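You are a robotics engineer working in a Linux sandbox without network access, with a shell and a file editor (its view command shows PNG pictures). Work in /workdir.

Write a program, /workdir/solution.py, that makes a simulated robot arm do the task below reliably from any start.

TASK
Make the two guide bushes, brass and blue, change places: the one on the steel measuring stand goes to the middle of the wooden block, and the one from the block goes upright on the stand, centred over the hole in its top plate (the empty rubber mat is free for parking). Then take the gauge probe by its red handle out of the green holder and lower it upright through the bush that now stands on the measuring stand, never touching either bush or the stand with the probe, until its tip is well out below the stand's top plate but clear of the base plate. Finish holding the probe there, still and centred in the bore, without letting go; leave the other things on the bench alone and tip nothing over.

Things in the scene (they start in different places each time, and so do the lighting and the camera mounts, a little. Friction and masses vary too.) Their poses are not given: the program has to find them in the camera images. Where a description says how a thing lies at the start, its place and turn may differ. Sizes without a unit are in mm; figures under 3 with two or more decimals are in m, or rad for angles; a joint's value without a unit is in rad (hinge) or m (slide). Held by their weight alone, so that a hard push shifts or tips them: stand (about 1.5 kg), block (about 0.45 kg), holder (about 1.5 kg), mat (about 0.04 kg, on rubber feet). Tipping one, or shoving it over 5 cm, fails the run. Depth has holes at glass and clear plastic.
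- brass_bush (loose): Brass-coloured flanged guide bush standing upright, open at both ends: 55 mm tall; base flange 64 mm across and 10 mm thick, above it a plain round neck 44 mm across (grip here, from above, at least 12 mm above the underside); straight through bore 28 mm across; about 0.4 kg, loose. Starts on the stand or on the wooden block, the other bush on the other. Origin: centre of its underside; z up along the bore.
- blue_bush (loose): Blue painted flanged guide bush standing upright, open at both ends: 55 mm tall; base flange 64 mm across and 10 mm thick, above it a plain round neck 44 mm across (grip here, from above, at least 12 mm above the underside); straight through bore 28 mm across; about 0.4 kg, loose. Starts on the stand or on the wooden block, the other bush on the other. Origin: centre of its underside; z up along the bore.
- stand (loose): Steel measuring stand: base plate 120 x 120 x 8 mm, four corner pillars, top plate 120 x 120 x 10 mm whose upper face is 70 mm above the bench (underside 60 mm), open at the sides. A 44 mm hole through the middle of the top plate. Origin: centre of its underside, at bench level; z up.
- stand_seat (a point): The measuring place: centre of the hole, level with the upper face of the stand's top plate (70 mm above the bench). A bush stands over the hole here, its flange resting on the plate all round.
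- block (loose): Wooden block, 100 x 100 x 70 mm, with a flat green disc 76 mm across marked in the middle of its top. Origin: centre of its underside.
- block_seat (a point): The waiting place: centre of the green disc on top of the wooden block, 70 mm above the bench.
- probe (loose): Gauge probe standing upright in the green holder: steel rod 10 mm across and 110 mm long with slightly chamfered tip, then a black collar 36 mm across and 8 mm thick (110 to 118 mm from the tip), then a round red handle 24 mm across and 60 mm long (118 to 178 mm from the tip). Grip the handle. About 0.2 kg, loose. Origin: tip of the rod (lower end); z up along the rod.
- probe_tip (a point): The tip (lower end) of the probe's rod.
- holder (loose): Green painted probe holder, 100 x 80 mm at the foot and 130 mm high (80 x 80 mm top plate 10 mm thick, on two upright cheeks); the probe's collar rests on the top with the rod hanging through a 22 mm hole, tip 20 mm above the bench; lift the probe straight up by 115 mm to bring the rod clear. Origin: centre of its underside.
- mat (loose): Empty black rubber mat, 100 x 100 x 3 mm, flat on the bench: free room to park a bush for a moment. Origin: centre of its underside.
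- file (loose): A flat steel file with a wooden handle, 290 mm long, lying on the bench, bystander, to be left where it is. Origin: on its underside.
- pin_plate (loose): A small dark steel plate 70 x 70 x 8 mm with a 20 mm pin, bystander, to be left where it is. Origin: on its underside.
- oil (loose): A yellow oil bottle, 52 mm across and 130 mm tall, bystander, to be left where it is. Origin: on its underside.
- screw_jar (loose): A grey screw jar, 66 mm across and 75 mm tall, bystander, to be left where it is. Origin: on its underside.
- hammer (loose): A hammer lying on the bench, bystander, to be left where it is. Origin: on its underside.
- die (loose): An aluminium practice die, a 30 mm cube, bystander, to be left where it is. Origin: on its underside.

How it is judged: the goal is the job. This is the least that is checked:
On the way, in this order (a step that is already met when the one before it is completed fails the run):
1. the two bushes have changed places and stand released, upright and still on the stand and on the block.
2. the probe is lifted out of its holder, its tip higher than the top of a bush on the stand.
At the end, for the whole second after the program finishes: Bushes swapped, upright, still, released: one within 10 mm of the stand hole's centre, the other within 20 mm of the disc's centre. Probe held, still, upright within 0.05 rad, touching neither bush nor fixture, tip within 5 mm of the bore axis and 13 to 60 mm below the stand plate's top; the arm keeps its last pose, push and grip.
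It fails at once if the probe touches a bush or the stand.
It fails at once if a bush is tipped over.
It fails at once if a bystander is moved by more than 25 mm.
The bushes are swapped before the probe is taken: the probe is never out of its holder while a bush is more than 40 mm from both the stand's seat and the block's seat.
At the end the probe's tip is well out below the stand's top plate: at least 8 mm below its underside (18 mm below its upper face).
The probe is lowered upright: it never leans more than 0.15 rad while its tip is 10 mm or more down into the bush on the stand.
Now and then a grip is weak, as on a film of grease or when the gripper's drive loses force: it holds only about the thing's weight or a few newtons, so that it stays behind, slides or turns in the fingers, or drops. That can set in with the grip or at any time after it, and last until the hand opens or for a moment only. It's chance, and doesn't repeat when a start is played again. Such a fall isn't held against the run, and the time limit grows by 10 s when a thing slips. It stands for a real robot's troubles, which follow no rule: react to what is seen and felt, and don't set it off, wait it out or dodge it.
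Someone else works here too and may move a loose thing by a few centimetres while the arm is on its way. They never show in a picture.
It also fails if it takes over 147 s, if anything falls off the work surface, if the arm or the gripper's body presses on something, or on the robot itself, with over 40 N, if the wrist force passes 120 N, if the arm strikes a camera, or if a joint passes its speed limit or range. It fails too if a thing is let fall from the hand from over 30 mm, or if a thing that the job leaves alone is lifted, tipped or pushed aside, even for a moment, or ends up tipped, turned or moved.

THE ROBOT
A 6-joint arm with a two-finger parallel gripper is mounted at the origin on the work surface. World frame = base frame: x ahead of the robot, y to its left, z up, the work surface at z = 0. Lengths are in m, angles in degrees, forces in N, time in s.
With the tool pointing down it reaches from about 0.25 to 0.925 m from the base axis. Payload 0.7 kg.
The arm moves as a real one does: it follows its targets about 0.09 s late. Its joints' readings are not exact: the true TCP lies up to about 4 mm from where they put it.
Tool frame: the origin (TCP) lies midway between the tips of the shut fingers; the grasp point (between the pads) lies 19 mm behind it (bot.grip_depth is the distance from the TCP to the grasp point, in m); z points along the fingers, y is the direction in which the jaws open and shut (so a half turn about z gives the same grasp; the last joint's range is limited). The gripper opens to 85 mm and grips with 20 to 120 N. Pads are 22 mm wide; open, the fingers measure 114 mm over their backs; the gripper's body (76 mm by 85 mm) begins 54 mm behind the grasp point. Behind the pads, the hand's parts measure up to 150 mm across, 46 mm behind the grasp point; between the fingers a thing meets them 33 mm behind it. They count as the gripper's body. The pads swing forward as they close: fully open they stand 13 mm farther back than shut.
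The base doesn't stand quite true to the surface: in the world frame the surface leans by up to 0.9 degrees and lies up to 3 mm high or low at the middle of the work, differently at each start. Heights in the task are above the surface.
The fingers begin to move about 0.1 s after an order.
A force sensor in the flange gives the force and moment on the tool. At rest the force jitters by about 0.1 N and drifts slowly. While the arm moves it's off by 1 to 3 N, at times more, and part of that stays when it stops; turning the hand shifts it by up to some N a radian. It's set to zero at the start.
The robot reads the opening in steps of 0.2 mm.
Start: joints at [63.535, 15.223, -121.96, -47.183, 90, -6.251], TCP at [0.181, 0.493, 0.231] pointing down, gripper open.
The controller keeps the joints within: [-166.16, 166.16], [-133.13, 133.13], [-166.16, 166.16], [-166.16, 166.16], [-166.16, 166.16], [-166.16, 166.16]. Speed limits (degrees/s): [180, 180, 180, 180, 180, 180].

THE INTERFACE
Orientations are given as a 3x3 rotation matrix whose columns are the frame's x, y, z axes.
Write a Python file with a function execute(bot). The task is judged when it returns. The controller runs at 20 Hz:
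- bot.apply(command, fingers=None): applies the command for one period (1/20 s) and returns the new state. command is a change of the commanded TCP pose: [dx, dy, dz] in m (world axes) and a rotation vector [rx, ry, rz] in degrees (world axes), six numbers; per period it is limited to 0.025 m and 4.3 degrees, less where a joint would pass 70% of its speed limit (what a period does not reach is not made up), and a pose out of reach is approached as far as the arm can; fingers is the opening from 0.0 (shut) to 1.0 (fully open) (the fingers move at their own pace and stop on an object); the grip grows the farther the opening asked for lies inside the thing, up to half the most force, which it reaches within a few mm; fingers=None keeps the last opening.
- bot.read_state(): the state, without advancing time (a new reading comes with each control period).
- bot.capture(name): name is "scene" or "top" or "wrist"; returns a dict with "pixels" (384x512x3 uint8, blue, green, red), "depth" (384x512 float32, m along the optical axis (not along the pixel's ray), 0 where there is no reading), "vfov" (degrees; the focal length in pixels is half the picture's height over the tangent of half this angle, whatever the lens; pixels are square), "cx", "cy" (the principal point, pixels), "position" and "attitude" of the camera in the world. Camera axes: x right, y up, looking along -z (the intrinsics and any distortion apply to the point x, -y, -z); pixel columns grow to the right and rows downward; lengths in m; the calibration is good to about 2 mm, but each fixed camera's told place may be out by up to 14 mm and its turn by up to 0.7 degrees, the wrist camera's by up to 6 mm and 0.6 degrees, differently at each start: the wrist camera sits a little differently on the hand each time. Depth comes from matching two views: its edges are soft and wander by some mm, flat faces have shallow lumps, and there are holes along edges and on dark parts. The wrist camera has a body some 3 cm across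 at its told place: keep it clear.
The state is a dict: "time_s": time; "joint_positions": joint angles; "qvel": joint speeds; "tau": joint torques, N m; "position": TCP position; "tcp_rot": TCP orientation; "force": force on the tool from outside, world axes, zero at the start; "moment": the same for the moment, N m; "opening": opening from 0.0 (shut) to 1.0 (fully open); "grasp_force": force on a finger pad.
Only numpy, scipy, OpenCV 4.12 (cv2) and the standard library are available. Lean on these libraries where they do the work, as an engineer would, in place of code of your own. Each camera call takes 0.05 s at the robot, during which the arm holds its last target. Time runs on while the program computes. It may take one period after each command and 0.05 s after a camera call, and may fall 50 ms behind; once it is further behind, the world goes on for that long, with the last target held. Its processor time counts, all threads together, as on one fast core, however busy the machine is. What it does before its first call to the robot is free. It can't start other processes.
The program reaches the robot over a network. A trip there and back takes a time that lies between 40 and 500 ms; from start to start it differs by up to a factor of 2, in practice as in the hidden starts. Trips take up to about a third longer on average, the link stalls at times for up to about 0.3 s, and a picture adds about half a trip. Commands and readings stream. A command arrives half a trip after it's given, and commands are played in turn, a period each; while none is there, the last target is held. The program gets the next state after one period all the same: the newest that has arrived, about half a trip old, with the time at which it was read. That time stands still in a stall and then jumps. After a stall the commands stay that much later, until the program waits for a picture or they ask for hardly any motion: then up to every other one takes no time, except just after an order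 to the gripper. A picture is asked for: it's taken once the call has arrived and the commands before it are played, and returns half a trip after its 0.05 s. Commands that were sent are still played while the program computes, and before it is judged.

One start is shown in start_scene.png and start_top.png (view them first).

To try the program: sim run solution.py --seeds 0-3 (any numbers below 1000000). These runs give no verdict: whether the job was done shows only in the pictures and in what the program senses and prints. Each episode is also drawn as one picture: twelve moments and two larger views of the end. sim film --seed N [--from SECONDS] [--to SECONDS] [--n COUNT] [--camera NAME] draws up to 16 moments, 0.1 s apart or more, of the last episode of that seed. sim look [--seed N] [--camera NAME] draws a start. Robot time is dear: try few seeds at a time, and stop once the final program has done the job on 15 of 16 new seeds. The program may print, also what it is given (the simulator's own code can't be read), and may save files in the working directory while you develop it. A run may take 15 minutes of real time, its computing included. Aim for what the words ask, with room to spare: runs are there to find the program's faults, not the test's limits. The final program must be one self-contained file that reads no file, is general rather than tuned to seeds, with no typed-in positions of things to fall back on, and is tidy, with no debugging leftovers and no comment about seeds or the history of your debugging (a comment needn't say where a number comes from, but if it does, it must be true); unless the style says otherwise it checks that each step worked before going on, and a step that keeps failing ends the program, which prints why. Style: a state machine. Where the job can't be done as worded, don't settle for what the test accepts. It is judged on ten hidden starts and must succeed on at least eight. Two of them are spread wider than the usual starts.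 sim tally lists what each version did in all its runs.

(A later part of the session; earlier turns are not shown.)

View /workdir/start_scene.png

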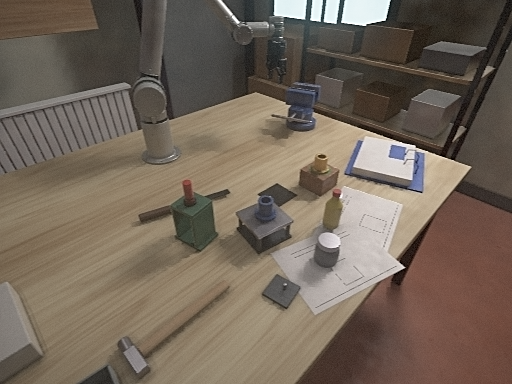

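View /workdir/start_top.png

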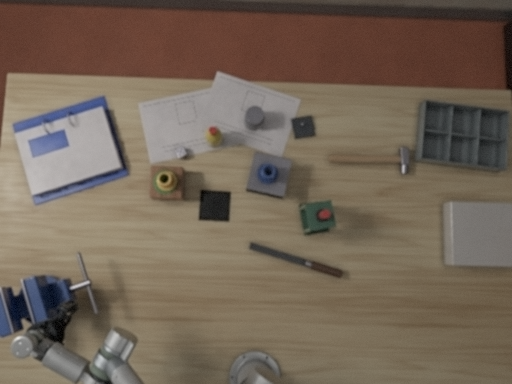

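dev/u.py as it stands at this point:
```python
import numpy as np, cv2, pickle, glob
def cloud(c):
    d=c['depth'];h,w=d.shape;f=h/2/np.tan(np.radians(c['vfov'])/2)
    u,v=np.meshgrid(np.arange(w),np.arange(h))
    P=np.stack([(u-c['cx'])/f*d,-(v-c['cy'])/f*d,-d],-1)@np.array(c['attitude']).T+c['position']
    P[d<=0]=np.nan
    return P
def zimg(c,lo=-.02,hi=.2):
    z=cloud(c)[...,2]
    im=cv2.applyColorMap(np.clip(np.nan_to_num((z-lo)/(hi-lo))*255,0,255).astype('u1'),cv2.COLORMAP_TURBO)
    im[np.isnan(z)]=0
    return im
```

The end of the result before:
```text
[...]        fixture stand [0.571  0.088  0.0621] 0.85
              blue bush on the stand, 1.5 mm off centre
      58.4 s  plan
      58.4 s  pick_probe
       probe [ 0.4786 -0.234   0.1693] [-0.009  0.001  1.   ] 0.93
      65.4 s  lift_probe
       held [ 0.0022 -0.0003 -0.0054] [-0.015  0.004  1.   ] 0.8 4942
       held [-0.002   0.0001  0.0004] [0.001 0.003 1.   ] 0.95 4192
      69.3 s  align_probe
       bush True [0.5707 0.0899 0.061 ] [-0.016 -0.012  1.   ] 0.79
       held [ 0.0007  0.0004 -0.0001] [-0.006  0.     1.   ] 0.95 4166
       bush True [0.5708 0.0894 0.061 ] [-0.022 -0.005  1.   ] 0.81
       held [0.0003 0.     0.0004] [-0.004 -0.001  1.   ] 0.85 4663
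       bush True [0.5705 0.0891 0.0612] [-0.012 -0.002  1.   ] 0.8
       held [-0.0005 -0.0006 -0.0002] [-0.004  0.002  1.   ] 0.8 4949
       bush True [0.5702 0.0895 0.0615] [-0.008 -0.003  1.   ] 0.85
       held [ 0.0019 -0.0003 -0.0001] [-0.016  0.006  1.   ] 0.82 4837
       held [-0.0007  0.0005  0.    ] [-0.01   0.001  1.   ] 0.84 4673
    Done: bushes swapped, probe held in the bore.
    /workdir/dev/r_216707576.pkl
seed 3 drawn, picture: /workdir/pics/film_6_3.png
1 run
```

```bash
cd /workdir/dev; cat > show.py <<'E'
import sys
from u import *
caps,log=pickle.load(open(sys.argv[1],'rb'))
idx=[int(a) for a in sys.argv[2:]]
ims=[np.vstack([caps[i]['pixels'],zimg(caps[i],-.02,.32)]) for i in idx]
cv2.imwrite('../m.png',np.hstack(ims))
E
cat > tr.py <<'E'
import sys
from u import *
caps,log=pickle.load(open(sys.argv[1],'rb'))
a,b=float(sys.argv[2]),float(sys.argv[3]);k=int(sys.argv[4]) if len(sys.argv)>4 else 1
for s,c,f in log[::k]:
    if a<=s['time_s']<=b: print('%.2f'%s['time_s'],(s['position']*1e3).round(1),s['force'].round(1),'op %.1f gf %.1f'%(s['opening']*85,s['grasp_force']),(c[:3]*1e3).round(1),f)
E
python3 -c "
from u import *
caps,log=pickle.load(open('r_216707576.pkl','rb'));print([(i,round(c['s']['time_s'],1)) for i,c in enumerate(caps)])"
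python3 tr.py r_216707576.pkl 11.5 15.7 2;echo;  python3 tr.py r_216707576.pkl 36.7 40.6;echo;python3 tr.py r_216707576.pkl 63.5 69 2;  python3 show.py r_216707576.pkl 11 22 26
```

View /workdir/pics/film_6_3.png

View /workdir/m.png

```text
[(0, 0.9), (1, 5.0), (2, 7.5), (3, 10.0), (4, 11.6), (5, 15.7), (6, 18.6), (7, 24.2), (8, 27.0), (9, 28.4), (10, 32.5), (11, 34.9), (12, 36.5), (13, 41.9), (14, 44.7), (15, 48.9), (16, 51.6), (17, 53.1), (18, 58.4), (19, 62.5), (20, 67.0), (21, 69.3), (22, 72.7), (23, 74.5), (24, 76.6), (25, 78.7), (26, 80.6)]
11.65 [417.8 236.9 149.8] [-0.6 -2.9 -0.5] op 85.0 gf 0.0 [0.2 0.1 0. ] None
11.75 [417.8 236.9 149.8] [-0.5 -3.1 -0.8] op 85.0 gf 0.0 [ 0.   0.  -0.2] None
11.85 [417.8 236.9 149.8] [-0.4 -3.  -0.7] op 85.0 gf 0.0 [ 0.   0.  -1.1] None
11.95 [417.8 236.9 149.8] [ 0.2 -2.8 -0.9] op 85.0 gf 0.0 [ 0.  0. -2.] None
12.05 [417.5 236.8 149.6] [-0.7 -3.1 -0.9] op 85.0 gf 0.0 [ 0.   0.  -2.7] None
12.15 [417.5 236.7 149.6] [-0.4 -3.1 -0.6] op 85.0 gf 0.0 [ 0.   0.  -3.3] None
12.25 [417.6 237.  149.8] [-0.3 -3.  -0.6] op 85.0 gf 0.0 [ 0.   0.  -3.7] None
12.35 [418.  237.2 150.2] [-0.5 -2.7 -0.7] op 85.0 gf 0.0 [ 0.   0.  -3.9] None
12.45 [419.  237.6 150.8] [-0.5 -3.  -0.3] op 85.0 gf 0.0 [ 0.   0.  -3.8] None
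12.55 [419.1 237.6 147.3] [-0.9 -2.7 -0.1] op 85.0 gf 0.0 [ 0.   0.  -3.5] None
12.65 [418.8 237.5 141. ] [-0.6 -3.5 -0. ] op 85.0 gf 0.0 [ 0.  0. -3.] None
12.75 [418.6 237.4 133.6] [-0.1 -3.2 -0.5] op 85.0 gf 0.0 [ 0.   0.  -2.4] None
12.85 [418.6 237.4 125.7] [-0.6 -3.  -1.2] op 85.0 gf 0.0 [ 0.   0.  -1.6] None
12.95 [418.5 237.4 117.7] [ 1.  -2.2 -0.6] op 85.0 gf 0.0 [ 0.   0.  -0.7] None
13.05 [418.6 237.4 109.9] [-0.4 -2.5 -0.6] op 85.0 gf 0.0 [0. 0. 0.] 0.0
13.15 [418.6 237.4 102.7] [ 0.4 -2.9 -1.1] op 85.0 gf 0.0 [0. 0. 0.] None
13.25 [418.7 237.4  96.4] [-1.3 -3.2 -0.9] op 85.0 gf 0.0 [0. 0. 0.] None
13.35 [418.7 237.5  91.5] [-0.5 -3.2 -0. ] op 85.0 gf 0.0 [0. 0. 0.] None
13.45 [418.7 237.5  88.1] [-0.8 -2.8 -0.3] op 85.0 gf 0.0 [0. 0. 0.] None
13.55 [418.8 237.4  86.4] [-0.5 -2.2 -0.7] op 85.0 gf 0.0 [0. 0. 0.] None
13.65 [418.9 237.5  86.3] [ 0.3 -2.  -0.7] op 80.6 gf 0.0 [0. 0. 0.] None
13.75 [418.9 237.5  86.4] [-0.1 -2.3 -0.3] op 67.2 gf 0.0 [0. 0. 0.] None
13.85 [418.9 237.5  86.4] [-0.2 -2.4 -0.4] op 52.6 gf 0.0 [0. 0. 0.] None
13.95 [419.3 237.6  86.8] [-2.4 -3.   4. ] op 42.8 gf 60.3 [0. 0. 0.] None
14.05 [419.3 237.6  86.8] [-1.8 -2.6  6.2] op 42.8 gf 60.5 [0. 0. 0.] None
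14.15 [419.3 237.6  86.8] [-1.9 -2.5  6.1] op 42.8 gf 60.5 [0. 0. 0.] None
14.25 [419.3 237.6  86.8] [-1.9 -2.3  6.1] op 42.8 gf 60.5 [-0.  -0.   2.4] None
14.35 [419.3 237.6  86.8] [-1.8 -3.   6.2] op 42.8 gf 60.5 [-0.1 -0.   4.6] None
14.45 [419.3 237.6  86.8] [-2.1 -2.4  6. ] op 42.8 gf 60.5 [-0.1 -0.   4.6] None
14.55 [419.3 237.6  86.8] [-2.  -2.7  6.1] op 42.8 gf 60.5 [-0.  -0.   2.4] None
14.65 [419.3 237.6  86.8] [-1.9 -2.6  6.1] op 42.8 gf 60.5 [0. 0. 0.] None
14.75 [419.3 237.6  86.8] [-1.9 -2.4  5.9] op 42.8 gf 60.5 [0. 0. 0.] None
14.85 [417.2 236.7  87.1] [-1.4 -3.7 -6. ] op 42.8 gf 61.4 [0. 0. 0.] None

36.71 [423.2 229.3 114.2] [ 0.6 -1.8 -4.2] op 42.8 gf 61.3 [0.1 0.  0. ] None
36.76 [423.2 229.3 114.2] [ 0.2 -2.  -4.1] op 42.8 gf 61.3 [0.1 0.  0. ] None
36.81 [423.2 229.3 114.2] [ 0.2 -1.8 -4.2] op 42.8 gf 61.3 [ 0.   0.  -0.1] None
36.86 [423.2 229.3 114.2] [ 0.4 -2.  -4.1] op 42.8 gf 61.3 [ 0.   0.  -0.4] None
36.91 [423.2 229.3 114.2] [ 0.3 -1.7 -4.3] op 42.8 gf 61.3 [ 0.   0.  -0.7] None
36.96 [423.2 229.3 114.2] [ 0.3 -2.  -4.1] op 42.8 gf 61.3 [ 0.  0. -1.] None
37.01 [423.2 229.3 114.2] [ 0.2 -2.  -4. ] op 42.8 gf 61.3 [ 0.   0.  -1.2] None
37.06 [423.2 229.3 114.2] [ 0.5 -1.9 -4.1] op 42.8 gf 61.3 [ 0.   0.  -1.4] None
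37.11 [423.2 229.3 114.2] [ 0.4 -2.3 -4.2] op 42.8 gf 61.3 [ 0.   0.  -1.6] None
37.16 [423.2 229.3 114.2] [ 0.4 -1.9 -4.2] op 42.8 gf 61.3 [ 0.   0.  -1.8] None
37.21 [423.3 229.3 114.2] [ 0.3 -1.7 -4.1] op 42.8 gf 61.3 [ 0.   0.  -1.9] None
37.26 [423.3 229.3 114.1] [ 0.4 -1.8 -4.1] op 42.8 gf 61.3 [ 0.   0.  -1.9] None
37.31 [423.4 229.3 114.2] [ 0.5 -1.8 -3.6] op 42.8 gf 61.3 [ 0.   0.  -1.9] None
37.36 [423.5 229.4 114.2] [ 0.9 -2.1 -3.1] op 42.8 gf 61.3 [ 0.   0.  -1.9] None
37.41 [423.4 229.3 113.9] [ 0.8 -1.7 -3.6] op 42.8 gf 61.3 [ 0.   0.  -1.9] None
37.46 [423.2 229.3 113.2] [ 1.5 -2.5 -3.4] op 42.8 gf 61.3 [ 0.   0.  -1.8] None
37.51 [423.1 229.2 112.3] [ 0.9 -1.8 -3.8] op 42.8 gf 61.3 [ 0.   0.  -1.6] None
37.56 [423.6 229.4 111.6] [ 0.9 -1.6 -3.8] op 42.8 gf 61.3 [ 0.   0.  -1.4] None
37.61 [424.2 229.7 110.7] [ 0.1 -2.7 -4.2] op 42.8 gf 61.3 [ 0.   0.  -1.2] None
37.66 [424.8 229.9 109.5] [ 0.8 -2.5 -3.7] op 42.8 gf 61.3 [ 0.  0. -1.] None
37.71 [425.4 230.1 108.1] [-0.4 -2.4 -3.9] op 42.8 gf 61.3 [ 0.   0.  -0.7] None
37.76 [425.8 230.3 106.5] [ 0.4 -1.4 -3.9] op 42.8 gf 61.3 [ 0.   0.  -0.4] None
37.81 [425.8 230.1 104.6] [ 0.4 -1.7 -2.8] op 42.8 gf 61.3 [ 0.   0.  -0.1] None
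37.86 [425.4 229.7 102.4] [-0.2 -2.2 -4. ] op 42.8 gf 61.3 [ 0.  0. -0.] None
37.91 [425.  229.5 100.2] [ 0.5 -1.  -3.9] op 42.8 gf 61.3 [ 0.   0.  -0.1] None
37.96 [424.8 229.3  98.1] [ 0.8 -1.9 -4.5] op 42.8 gf 61.3 [ 0.   0.  -0.1] None
38.01 [424.6 229.2  96.1] [ 0.5 -2.1 -3.7] op 42.8 gf 61.3 [ 0.   0.  -0.1] None
38.06 [424.5 229.1  94.3] [ 0.3 -1.9 -3.4] op 42.8 gf 61.3 [ 0.   0.  -0.2] None
38.11 [424.4 229.   92.7] [ 0.4 -1.9 -4.5] op 42.8 gf 61.3 [ 0.   0.  -0.2] None
38.16 [424.3 229.   91.3] [ 0.1 -2.5 -4.1] op 42.8 gf 61.3 [ 0.   0.  -0.2] None
38.21 [424.2 229.   90.1] [ 1.1 -2.6 -4. ] op 42.8 gf 61.3 [ 0.   0.  -0.3] None
38.26 [424.2 228.9  89.2] [ 0.3 -2.7 -3.7] op 42.8 gf 61.3 [ 0.   0.  -0.3] None
38.31 [424.1 228.9  88.5] [ 0.4 -1.8 -4. ] op 42.8 gf 61.3 [ 0.   0.  -0.3] None
38.36 [424.1 228.9  88.1] [ 0.4 -2.2 -4.2] op 42.8 gf 61.3 [ 0.   0.  -0.3] None
38.41 [424.1 228.9  88. ] [ 0.5 -1.7 -4.1] op 42.8 gf 61.3 [ 0.   0.  -0.3] None
38.46 [424.2 228.9  88.1] [ 0.7 -1.9 -4. ] op 42.8 gf 61.3 [ 0.   0.  -0.3] None
38.51 [424.2 229.   88.1] [ 0.8 -2.7 -4. ] op 42.8 gf 61.3 [ 0.   0.  -0.3] None
38.56 [424.2 229.   88.2] [ 0.9 -2.8 -3.8] op 42.8 gf 61.3 [ 0.   0.  -0.2] None
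38.61 [424.3 229.   88. ] [ 0.7 -2.6 -3.9] op 42.8 gf 61.3 [ 0.   0.  -0.2] None
38.66 [424.2 229.   87.8] [ 1.1 -2.4 -3.5] op 42.8 gf 61.3 [ 0.   0.  -0.2] None
38.71 [424.2 229.   87.5] [ 1.1 -2.1 -4.1] op 42.8 gf 61.3 [ 0.   0.  -0.1] None
38.76 [424.1 229.   87.2] [ 1.  -2.1 -4. ] op 42.8 gf 61.3 [ 0.   0.  -0.1] None
38.81 [424.1 229.   86.9] [ 0.5 -2.2 -3.9] op 42.8 gf 61.3 [ 0.   0.  -0.1] None
38.86 [424.1 229.   86.6] [ 0.5 -2.3 -4. ] op 42.8 gf 61.3 [ 0.  0. -0.] None
38.91 [424.1 229.   86.2] [-0.4 -2.  -3.6] op 42.8 gf 61.3 [0. 0. 0.] None
38.96 [424.4 229.1  86.2] [-1.  -1.2  0.2] op 42.8 gf 61.6 [0. 0. 0.] None
39.01 [424.6 229.2  86.2] [-1.4 -2.6  2.9] op 42.8 gf 61.9 [0. 0. 0.] None
39.06 [424.8 229.2  86.2] [-1.3 -2.4  5.8] op 42.8 gf 62.1 [0. 0. 0.] None
39.11 [425.  229.3  86.2] [-2.1 -2.5  8. ] op 42.8 gf 62.3 [0. 0. 0.] None
39.16 [425.2 229.4  86.2] [-2.1 -2.9  9.2] op 42.8 gf 62.4 [0. 0. 0.] None
39.21 [425.4 229.4  86.2] [-2.3 -3.1 10.7] op 42.8 gf 62.5 [0. 0. 0.] None
39.26 [425.5 229.5  86.2] [-2.3 -3.  11.5] op 42.8 gf 62.6 [0. 0. 0.] None
39.31 [425.6 229.5  86.2] [-2.7 -3.4 12. ] op 42.8 gf 62.7 [0. 0. 0.] None
39.36 [425.7 229.6  86.2] [-2.6 -2.8 12.4] op 42.8 gf 62.7 [0. 0. 0.] None
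39.41 [425.7 229.6  86.2] [-2.7 -2.5 12.3] op 42.8 gf 62.7 [0. 0. 0.] 1.0
39.46 [425.7 229.6  86.2] [-2.7 -2.9 12.2] op 42.8 gf 62.7 [0. 0. 0.] None
39.51 [425.7 229.6  86.2] [-2.6 -2.9 12.6] op 42.8 gf 62.7 [0. 0. 0.] None
39.56 [425.7 229.6  86.2] [-3.  -3.1 12.3] op 42.8 gf 62.7 [0. 0. 0.] None
39.61 [425.7 229.6  86.2] [-2.8 -2.8 12.5] op 42.8 gf 62.7 [0. 0. 0.] None
39.66 [425.7 229.6  86.2] [-2.7 -2.8 12.2] op 42.8 gf 62.7 [0. 0. 0.] None
39.71 [425.7 229.6  86.2] [-2.9 -3.1 12.4] op 42.8 gf 62.7 [0. 0. 0.] None
39.76 [425.7 229.6  86.2] [-2.9 -3.  12.4] op 42.8 gf 62.7 [0. 0. 0.] None
39.81 [425.7 229.6  86.2] [-3.  -3.  12.5] op 42.8 gf 62.7 [0. 0. 0.] None
39.86 [425.7 229.6  86.2] [-2.7 -3.  12.5] op 42.8 gf 62.7 [0. 0. 0.] None
39.91 [425.7 229.6  86.2] [-2.9 -2.8 12.3] op 42.8 gf 62.7 [0. 0. 0.] None
39.96 [425.7 229.6  86.2] [-2.8 -3.  12.5] op 42.8 gf 62.7 [0. 0. 0.] None
40.01 [425.5 229.6  85.8] [ 0.4 -1.4  1.1] op 47.4 gf 0.0 [0. 0. 0.] None
40.06 [425.3 229.5  85.4] [ 0.3 -1.7 -0.7] op 54.5 gf 0.0 [0. 0. 0.] None
40.11 [425.1 229.4  85. ] [ 1.  -1.6 -0.4] op 61.8 gf 0.0 [0. 0. 0.] None
40.16 [425.  229.4  84.9] [ 0.1 -2.1 -0.5] op 68.8 gf 0.0 [0. 0. 0.] None
40.21 [424.9 229.3  84.8] [-0.  -1.9 -0.4] op 75.6 gf 0.0 [0. 0. 0.] None
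40.26 [424.7 229.2  84.6] [ 0.5 -1.3 -0.4] op 82.2 gf 0.0 [-0.  -0.   1.1] None
40.31 [424.6 229.2  84.5] [ 0.1 -2.  -0.8] op 84.8 gf 0.0 [-0.  -0.   3.3] None
40.36 [424.5 229.1  84.4] [-0.2 -2.1 -0.7] op 85.0 gf 0.0 [-0.1 -0.   5.3] None
40.41 [424.4 229.1  84.3] [ 0.2 -1.9 -0.5] op 85.0 gf 0.0 [-0.1 -0.   6.9] None
40.46 [424.3 229.1  84.3] [ 0.5 -2.3 -0.4] op 85.0 gf 0.0 [-0.1 -0.   8.1] None
40.51 [424.3 229.1  84.2] [ 0.4 -2.6 -0.3] op 85.0 gf 0.0 [-0.1 -0.   8.6] None
40.56 [424.3 229.   84.2] [ 0.2 -2.6 -0.4] op 85.0 gf 0.0 [-0.1 -0.   8.6] None

63.58 [ 476.4 -235.5  220.7] [ 0.2 -1.7  0.2] op 85.0 gf 0.0 [ 0.   0.  -3.8] None
63.67 [ 476.3 -235.2  214.9] [ 0.4 -2.6  0.4] op 85.0 gf 0.0 [ 0.   0.  -3.5] None
63.77 [ 476.2 -235.   207.8] [ 0.4 -1.9  0.2] op 85.0 gf 0.0 [ 0.  0. -3.] None
63.88 [ 476.3 -234.8  200.1] [ 0.4 -1.5 -0.5] op 85.0 gf 0.0 [ 0.   0.  -2.3] None
63.98 [ 476.3 -234.7  192. ] [-0.9 -1.9  0.7] op 85.0 gf 0.0 [ 0.   0.  -1.5] None
64.08 [ 476.4 -234.7  184. ] [ 1.8 -2.3  1.1] op 85.0 gf 0.0 [ 0.   0.  -0.7] None
64.17 [ 476.4 -234.6  176.3] [ 2.  -2.9  0.3] op 85.0 gf 0.0 [0. 0. 0.] 0.0
64.28 [ 476.5 -234.6  169.3] [ 0.3 -1.5 -0.9] op 85.0 gf 0.0 [0. 0. 0.] None
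64.38 [ 476.5 -234.6  163.3] [ 0.9 -3.4  0.2] op 85.0 gf 0.0 [0. 0. 0.] None
64.47 [ 476.6 -234.5  158.6] [ 0.4 -2.  -0.2] op 85.0 gf 0.0 [0. 0. 0.] None
64.58 [ 476.6 -234.5  155.5] [ 0.4 -1.9 -0.2] op 85.0 gf 0.0 [0. 0. 0.] None
64.67 [ 476.7 -234.5  154.1] [ 0.1 -1.8 -0.2] op 85.0 gf 0.0 [0. 0. 0.] None
64.78 [ 476.7 -234.6  154.1] [ 0.2 -1.7  0.2] op 79.4 gf 0.0 [0. 0. 0.] None
64.88 [ 476.8 -234.6  154.1] [ 0.1 -2.1  0.1] op 66.0 gf 0.0 [0. 0. 0.] None
64.97 [ 476.8 -234.6  154.1] [-0.  -1.8 -0.1] op 51.4 gf 0.0 [0. 0. 0.] None
65.08 [ 476.8 -234.6  154.1] [ 0.2 -2.   0.1] op 35.9 gf 0.0 [0. 0. 0.] None
65.17 [ 476.9 -234.7  154.3] [ 0.1 -2.3  2.1] op 22.5 gf 58.8 [0. 0. 0.] None
65.26 [ 476.9 -234.8  154.3] [-0.3 -2.7  1.5] op 22.5 gf 58.8 [0. 0. 0.] None
65.38 [ 476.9 -234.8  154.3] [ 0.  -2.5  1.3] op 22.5 gf 58.8 [0. 0. 0.] None
65.47 [ 476.9 -234.8  154.3] [-0.1 -2.4  1.6] op 22.5 gf 58.8 [-0.  -0.   2.1] None
65.58 [ 476.9 -234.8  154.3] [-0.1 -2.7  1.3] op 22.5 gf 58.8 [-0.1 -0.   4.2] None
65.67 [ 476.9 -234.8  154.3] [-0.2 -2.4  1.4] op 22.5 gf 58.8 [-0.1 -0.   4.6] None
65.78 [ 476.9 -234.8  154.3] [ 0.3 -2.6  1.2] op 22.5 gf 58.8 [-0.  -0.   3.3] None
65.88 [ 476.9 -234.8  154.3] [-0.2 -2.2  1.2] op 22.5 gf 58.8 [-0.  -0.   0.7] None
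65.97 [ 476.9 -234.8  154.3] [ 0.4 -2.7  2.2] op 22.5 gf 58.8 [0. 0. 0.] None
66.08 [ 475.4 -233.8  154.3] [ 0.3 -2.7 -1.2] op 22.5 gf 58.6 [0. 0. 0.] None
66.17 [ 472.7 -232.1  158.7] [-0.8 -0.1 -3.3] op 22.5 gf 58.7 [0. 0. 0.] None
67.13 [ 476.5 -234.5  184.7] [ 0.1 -1.9 -3. ] op 22.3 gf 58.7 [-0.  -0.   1.4] None
67.23 [ 476.5 -234.5  184.7] [-0.  -1.8 -3. ] op 22.3 gf 58.7 [-0.  -0.   3.2] None
67.33 [ 476.5 -234.5  184.7] [ 0.1 -2.  -2.8] op 22.3 gf 58.7 [-0.1 -0.   4.7] None
67.43 [ 476.5 -234.5  184.7] [ 0.1 -1.9 -2.8] op 22.3 gf 58.7 [-0.1 -0.   6. ] None
67.53 [ 476.5 -234.5  184.7] [ 0.3 -1.9 -2.9] op 22.3 gf 58.7 [-0.1 -0.   6.8] None
67.63 [ 476.5 -234.5  184.7] [-0.3 -1.7 -3.1] op 22.3 gf 58.7 [-0.1 -0.   7.2] None
67.73 [ 476.2 -234.3  184.9] [-0.2 -1.7 -4.1] op 22.3 gf 58.7 [-0.1 -0.   7.1] None
67.83 [ 476.  -234.1  190.4] [ 0.  -1.2 -3.9] op 22.3 gf 58.7 [-0.1 -0.   6.5] None
67.93 [ 476.2 -234.3  200.6] [ 0.4 -1.5 -2.5] op 22.3 gf 58.7 [-0.1 -0.   5.4] None
68.03 [ 476.2 -234.3  212.8] [-0.4 -1.6 -1.8] op 22.3 gf 58.7 [-0. -0.  4.] None
68.13 [ 476.1 -234.3  226.3] [-0.5 -1.5 -2.5] op 22.3 gf 58.7 [-0.  -0.   2.3] None
68.23 [ 476.1 -234.2  240.8] [-1.7  0.3 -1.8] op 22.3 gf 58.7 [-0.  -0.   0.5] None
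68.33 [ 476.1 -234.2  255.1] [ 0.4 -1.4 -2.6] op 22.3 gf 58.7 [0. 0. 0.] None
68.43 [ 476.  -234.2  268.2] [ 0.1 -2.2 -2.4] op 22.3 gf 58.7 [0. 0. 0.] None
68.53 [ 476.  -234.1  279.4] [-0.4 -0.8 -3.5] op 22.3 gf 58.7 [0. 0. 0.] None
```

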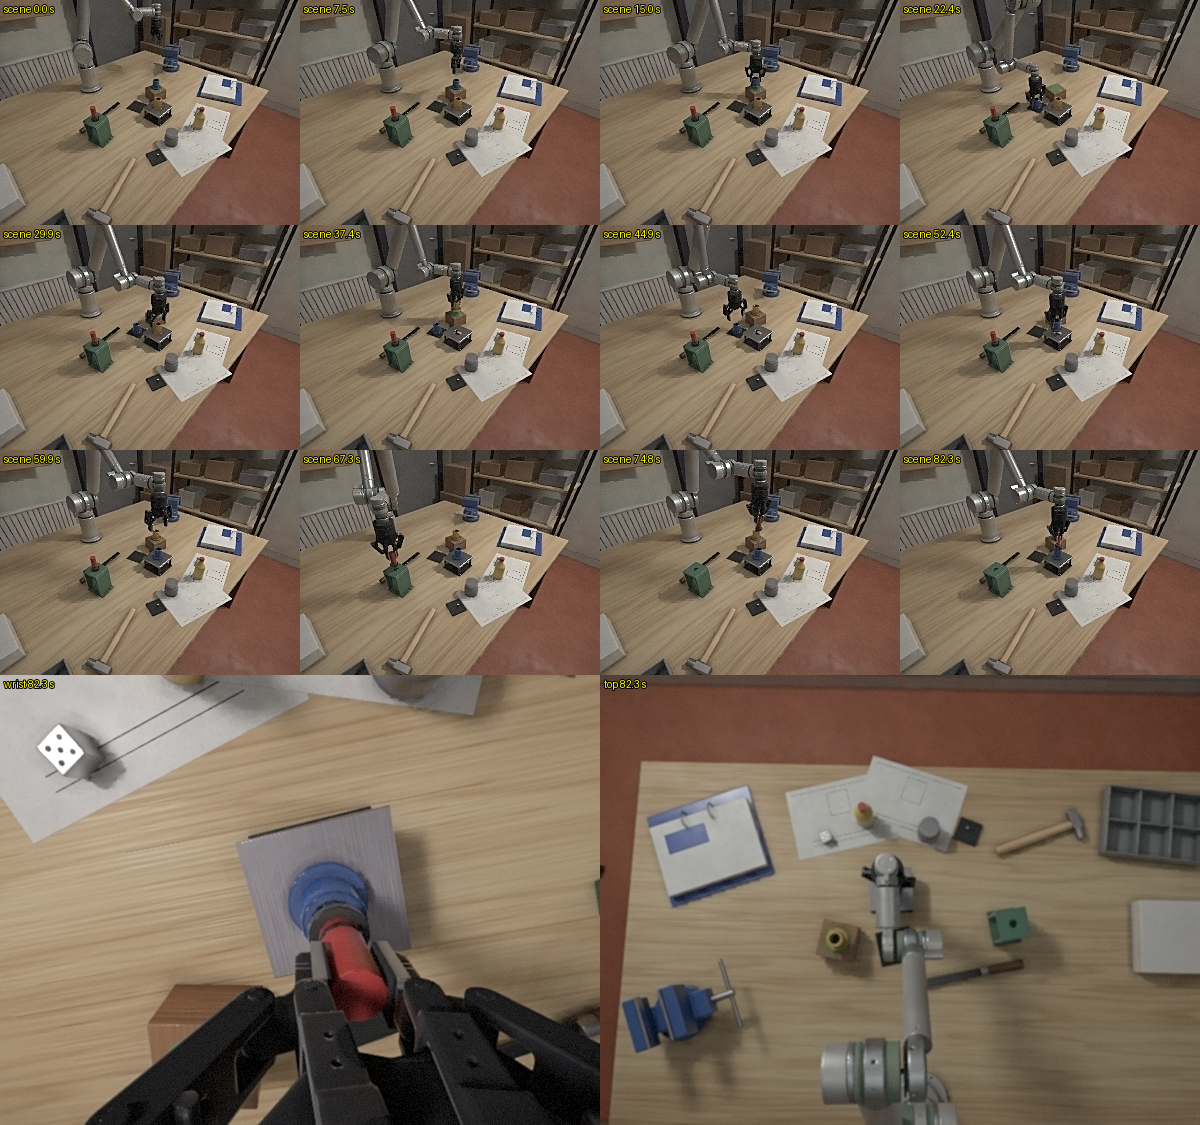

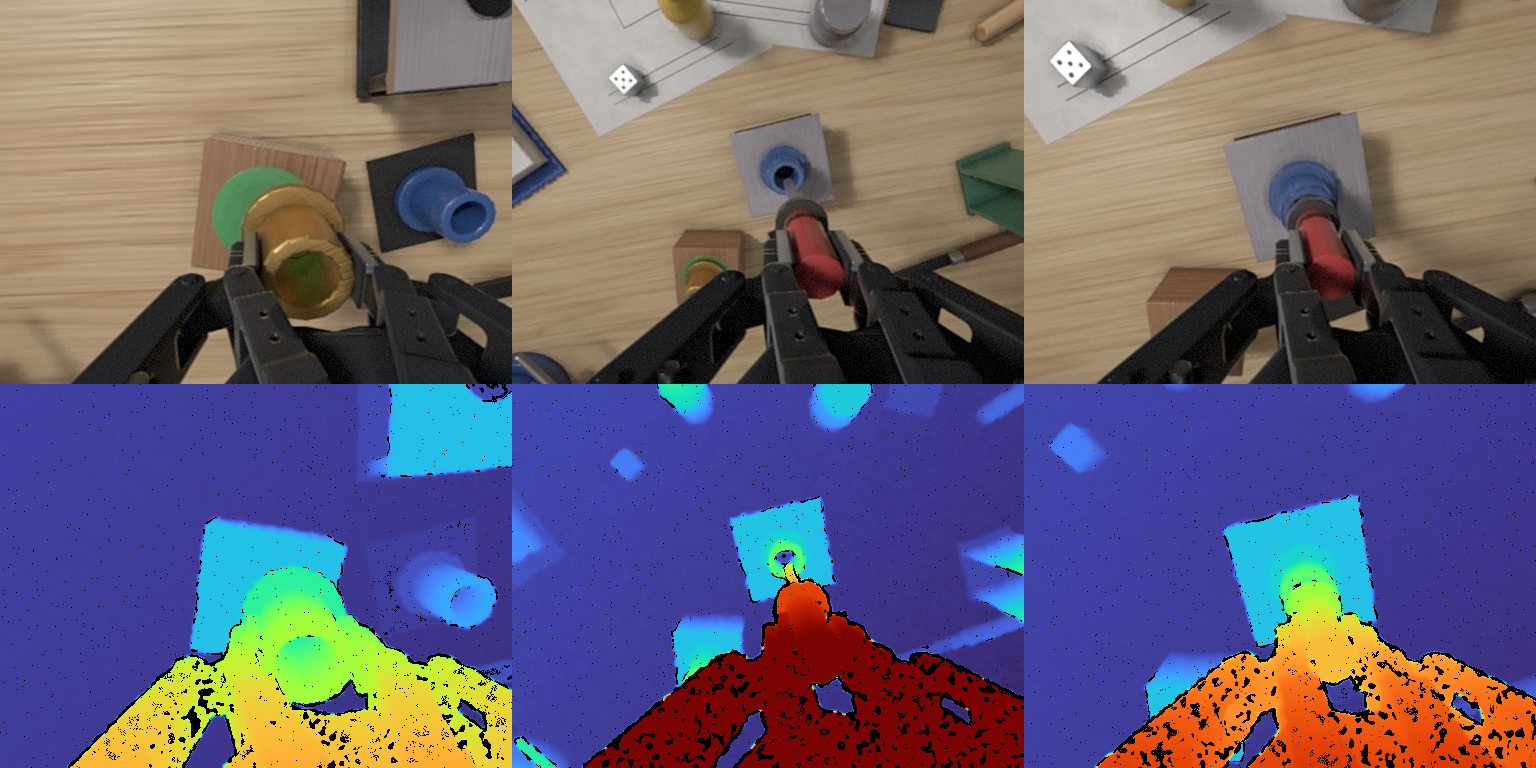

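```bash
cd /workdir/dev; python3 -c "
from u import *
caps,log=pickle.load(open('r_216707576.pkl','rb'))
print([(round(s['time_s'],1),int(np.linalg.norm(s['force']))) for s,c,f in log[::3] if np.linalg.norm(s['force'])>10])
for i in (19,20,21):
    c=caps[i];s=c['s'];P=cloud(c);b,g,r=cv2.split(c['pixels'].astype(float));m=(r>1.6*g)&(r>1.6*b)&np.isfinite(P[...,2])
    T=(P[m]-s['position'])@s['tcp_rot'];print(i,s['position'],np.percentile(T[:,2],[2,10,20,50,90]),np.median(T[T[:,2]<np.percentile(T[:,2],20)],0))
    print((c['position']-s['position'])@s['tcp_rot'])
"; python3 tr.py r_216707576.pkl 20.5 22.6 2;echo; python3 tr.py r_216707576.pkl 65.9 67.2; echo;python3 tr.py r_216707576.pkl 72.7 83 3; python3 show.py r_216707576.pkl 19 20 21
```

View /workdir/m.png

```text
[(21.2, 13), (21.3, 26), (21.5, 38), (21.6, 41), (21.8, 41), (21.9, 41), (22.1, 41), (22.2, 41), (39.2, 11), (39.4, 12), (39.5, 13), (39.7, 12), (39.8, 13), (40.0, 13), (47.2, 14), (47.4, 14), (47.5, 14), (47.7, 14), (47.8, 14)]
19 [ 0.47254647 -0.24621468  0.22472213] [-0.09172364 -0.08146792 -0.06937482  0.03058572  0.06983103] [ 0.00953173 -0.01044677 -0.08147554]
[ 0.06979221 -0.02289117 -0.14252812]
20 [ 0.47649712 -0.23448427  0.18466073] [-0.08600376 -0.05858903 -0.03562801 -0.034257    0.00430035] [ 0.00085306 -0.00220356 -0.05858965]
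[ 0.06956114 -0.02298068 -0.14211958]
21 [ 0.47499854 -0.23514585  0.29404026] [-0.08742062 -0.05532222 -0.03578149 -0.034444    0.00930041] [ 0.0020059  -0.00176297 -0.0555113 ]
[ 0.06992574 -0.02311545 -0.14249746]
20.57 [410.4  71.4  21.6] [ 1.1 -2.1 -5.1] op 42.8 gf 61.5 [ 0.   0.  -0.3] None
20.67 [410.7  71.5  21.2] [ 0.2 -2.5 -5. ] op 42.8 gf 61.5 [ 0.   0.  -0.3] None
20.77 [411.6  71.5  21.4] [-0.6 -2.2 -5.6] op 42.8 gf 61.5 [ 0.   0.  -0.3] None
20.87 [412.   71.5  21.3] [ 0.4 -1.8 -5. ] op 42.8 gf 61.5 [ 0.   0.  -0.2] None
20.97 [412.1  71.5  20.8] [ 0.5 -1.6 -5.4] op 42.8 gf 61.5 [ 0.   0.  -0.1] None
21.07 [412.1  71.5  20.2] [ 0.3 -2.  -5.6] op 42.8 gf 61.5 [ 0.   0.  -0.1] None
21.17 [412.3  71.5  20. ] [-9.8 -2.4  9.4] op 42.8 gf 62.6 [0. 0. 0.] None
21.27 [412.5  71.5  20. ] [-15.7  -2.4  17.3] op 42.8 gf 63.3 [0. 0. 0.] None
21.37 [412.8  71.5  19.9] [-19.4  -2.7  23.9] op 42.8 gf 64.0 [0. 0. 0.] None
21.47 [413.   71.5  19.9] [-23.4  -2.9  30.4] op 42.8 gf 64.5 [0. 0. 0.] None
21.57 [413.   71.6  19.8] [-23.9  -4.5  32.6] op 42.8 gf 64.8 [0. 0. 0.] None
21.67 [413.   71.6  19.8] [-24.3  -4.2  33.4] op 42.8 gf 64.9 [0. 0. 0.] 1.0
21.77 [413.   71.6  19.8] [-24.4  -4.5  33.5] op 42.8 gf 64.9 [0. 0. 0.] None
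21.87 [413.   71.6  19.8] [-24.5  -4.8  33.1] op 42.8 gf 64.9 [0. 0. 0.] None
21.97 [413.   71.6  19.8] [-24.1  -4.4  33.4] op 42.8 gf 64.9 [0. 0. 0.] None
22.07 [413.   71.6  19.8] [-24.2  -4.2  33.4] op 42.8 gf 64.9 [0. 0. 0.] None
22.17 [413.   71.6  19.8] [-24.3  -4.6  33.3] op 42.8 gf 64.9 [0. 0. 0.] None
22.27 [413.4  71.6  19.5] [-0.2 -1.4  0.5] op 47.4 gf 0.0 [0. 0. 0.] None
22.37 [413.5  71.6  18.7] [ 0.2 -1.5 -0.2] op 62.0 gf 0.0 [0. 0. 0.] None
22.47 [413.3  71.6  18.3] [-0.2 -1.6 -0. ] op 75.9 gf 0.0 [0. 0. 0.] None
22.57 [413.2  71.6  18.2] [-0.2 -1.5  0.2] op 84.8 gf 0.0 [-0.  -0.   3.3] None

65.92 [ 476.9 -234.8  154.3] [ 0.  -2.5  1.3] op 22.5 gf 58.8 [0. 0. 0.] None
65.97 [ 476.9 -234.8  154.3] [ 0.4 -2.7  2.2] op 22.5 gf 58.8 [0. 0. 0.] None
66.03 [ 476.7 -234.6  154.3] [ 1.9 -4.1  6.3] op 22.5 gf 58.9 [0. 0. 0.] None
66.08 [ 475.4 -233.8  154.3] [ 0.3 -2.7 -1.2] op 22.5 gf 58.6 [0. 0. 0.] None
66.12 [ 473.3 -232.4  155.2] [-1.3 -1.7 -3.1] op 22.5 gf 58.7 [0. 0. 0.] None
66.17 [ 472.7 -232.1  158.7] [-0.8 -0.1 -3.3] op 22.5 gf 58.7 [0. 0. 0.] None
67.08 [ 476.5 -234.5  184.7] [ 0.1 -2.  -3. ] op 22.3 gf 58.7 [-0.  -0.   0.5] None
67.13 [ 476.5 -234.5  184.7] [ 0.1 -1.9 -3. ] op 22.3 gf 58.7 [-0.  -0.   1.4] None
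67.18 [ 476.5 -234.5  184.7] [ 0.1 -2.  -2.7] op 22.3 gf 58.7 [-0.  -0.   2.3] None

72.88 [566.8  88.2 292.4] [-0.2 -2.5 -1.7] op 22.3 gf 58.8 [-0.1 -0.  -0. ] None
73.03 [566.8  88.2 292.4] [-0.1 -2.9 -2. ] op 22.3 gf 58.8 [ 0.   0.  -1.9] None
73.18 [566.8  88.2 292.4] [ 0.1 -3.  -2.1] op 22.3 gf 58.8 [ 0.   0.  -2.8] None
73.33 [566.8  88.2 292.4] [-0.1 -2.7 -2. ] op 22.3 gf 58.8 [ 0.   0.  -1.9] None
73.48 [566.8  88.2 292.4] [-0.3 -2.9 -1.8] op 22.3 gf 58.8 [0. 0. 0.] None
73.63 [568.2  88.2 290.3] [ 0.6 -1.8 -0.6] op 22.3 gf 58.8 [0. 0. 0.] None
74.59 [566.5  88.1 271.8] [-0.  -1.9 -1.9] op 22.3 gf 58.8 [ 0.   0.  -0.2] None
74.74 [566.5  88.1 271.8] [-0.1 -2.1 -1.8] op 22.3 gf 58.8 [ 0.   0.  -1.6] None
74.89 [566.5  88.1 271.8] [-0.2 -1.9 -1.6] op 22.3 gf 58.8 [ 0.   0.  -2.5] None
75.04 [566.5  88.1 271.8] [-0.3 -2.1 -1.8] op 22.3 gf 58.8 [ 0.   0.  -2.9] None
75.19 [566.6  88.1 271.8] [-0.  -1.8 -1.7] op 22.3 gf 58.8 [ 0.   0.  -2.5] None
75.34 [566.7  88.2 269.7] [ 0.3 -1.9 -1. ] op 22.3 gf 58.8 [ 0.   0.  -1.6] None
75.49 [566.7  88.2 261.7] [ 0.  -2.9 -1.5] op 22.3 gf 58.8 [ 0.   0.  -0.2] None
75.64 [566.8  88.3 252.9] [ 0.3 -3.1 -2.6] op 22.3 gf 58.8 [0. 0. 0.] None
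75.79 [566.8  88.3 244.7] [ 1.2 -2.2 -2.6] op 22.3 gf 58.8 [0. 0. 0.] None
76.75 [567.   88.3 237.2] [ 0.4 -2.1 -1.9] op 22.3 gf 58.8 [ 0.   0.  -1.2] None
76.90 [567.   88.3 237.2] [ 0.4 -1.8 -2. ] op 22.3 gf 58.8 [ 0.   0.  -2.3] None
77.05 [567.   88.3 237.2] [ 0.5 -1.7 -2.2] op 22.3 gf 58.8 [ 0.   0.  -2.9] None
77.20 [567.   88.3 237.2] [ 0.5 -1.9 -1.9] op 22.3 gf 58.8 [ 0.   0.  -2.7] None
77.35 [567.3  88.4 235.7] [ 0.8 -2.3 -1.8] op 22.3 gf 58.8 [ 0.  0. -2.] None
77.50 [567.2  88.4 229. ] [-0.3 -3.  -2.3] op 22.3 gf 58.8 [ 0.   0.  -0.7] None
77.65 [567.2  88.4 220.2] [ 0.5 -2.4 -2.5] op 22.3 gf 58.8 [0. 0. 0.] None
77.80 [567.2  88.4 211.6] [ 1.2 -2.1 -1.3] op 22.3 gf 58.8 [0. 0. 0.] None
78.76 [567.5  88.2 202.2] [ 0.1 -2.1 -2.1] op 22.3 gf 58.8 [ 0.   0.  -0.8] None
78.91 [567.5  88.2 202.2] [-0.2 -1.8 -2.1] op 22.3 gf 58.8 [ 0.   0.  -2.1] None
79.06 [567.5  88.2 202.2] [-0. -2. -2.] op 22.3 gf 58.8 [ 0.   0.  -2.8] None
79.21 [567.5  88.2 202.2] [-0.2 -1.9 -2.3] op 22.3 gf 58.8 [ 0.   0.  -2.7] None
79.36 [567.8  88.3 201.8] [ 0.2 -1.9 -1.5] op 22.3 gf 58.8 [ 0.   0.  -1.7] None
79.51 [567.7  88.3 196.1] [ 0.5 -2.4 -1.5] op 22.3 gf 58.8 [ 0.   0.  -0.3] None
79.66 [567.6  88.3 187.3] [-0.8 -1.9 -2.4] op 22.3 gf 58.8 [0. 0. 0.] None
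79.81 [567.6  88.3 179. ] [ 1.  -2.3 -2.2] op 22.3 gf 58.8 [0. 0. 0.] None
```

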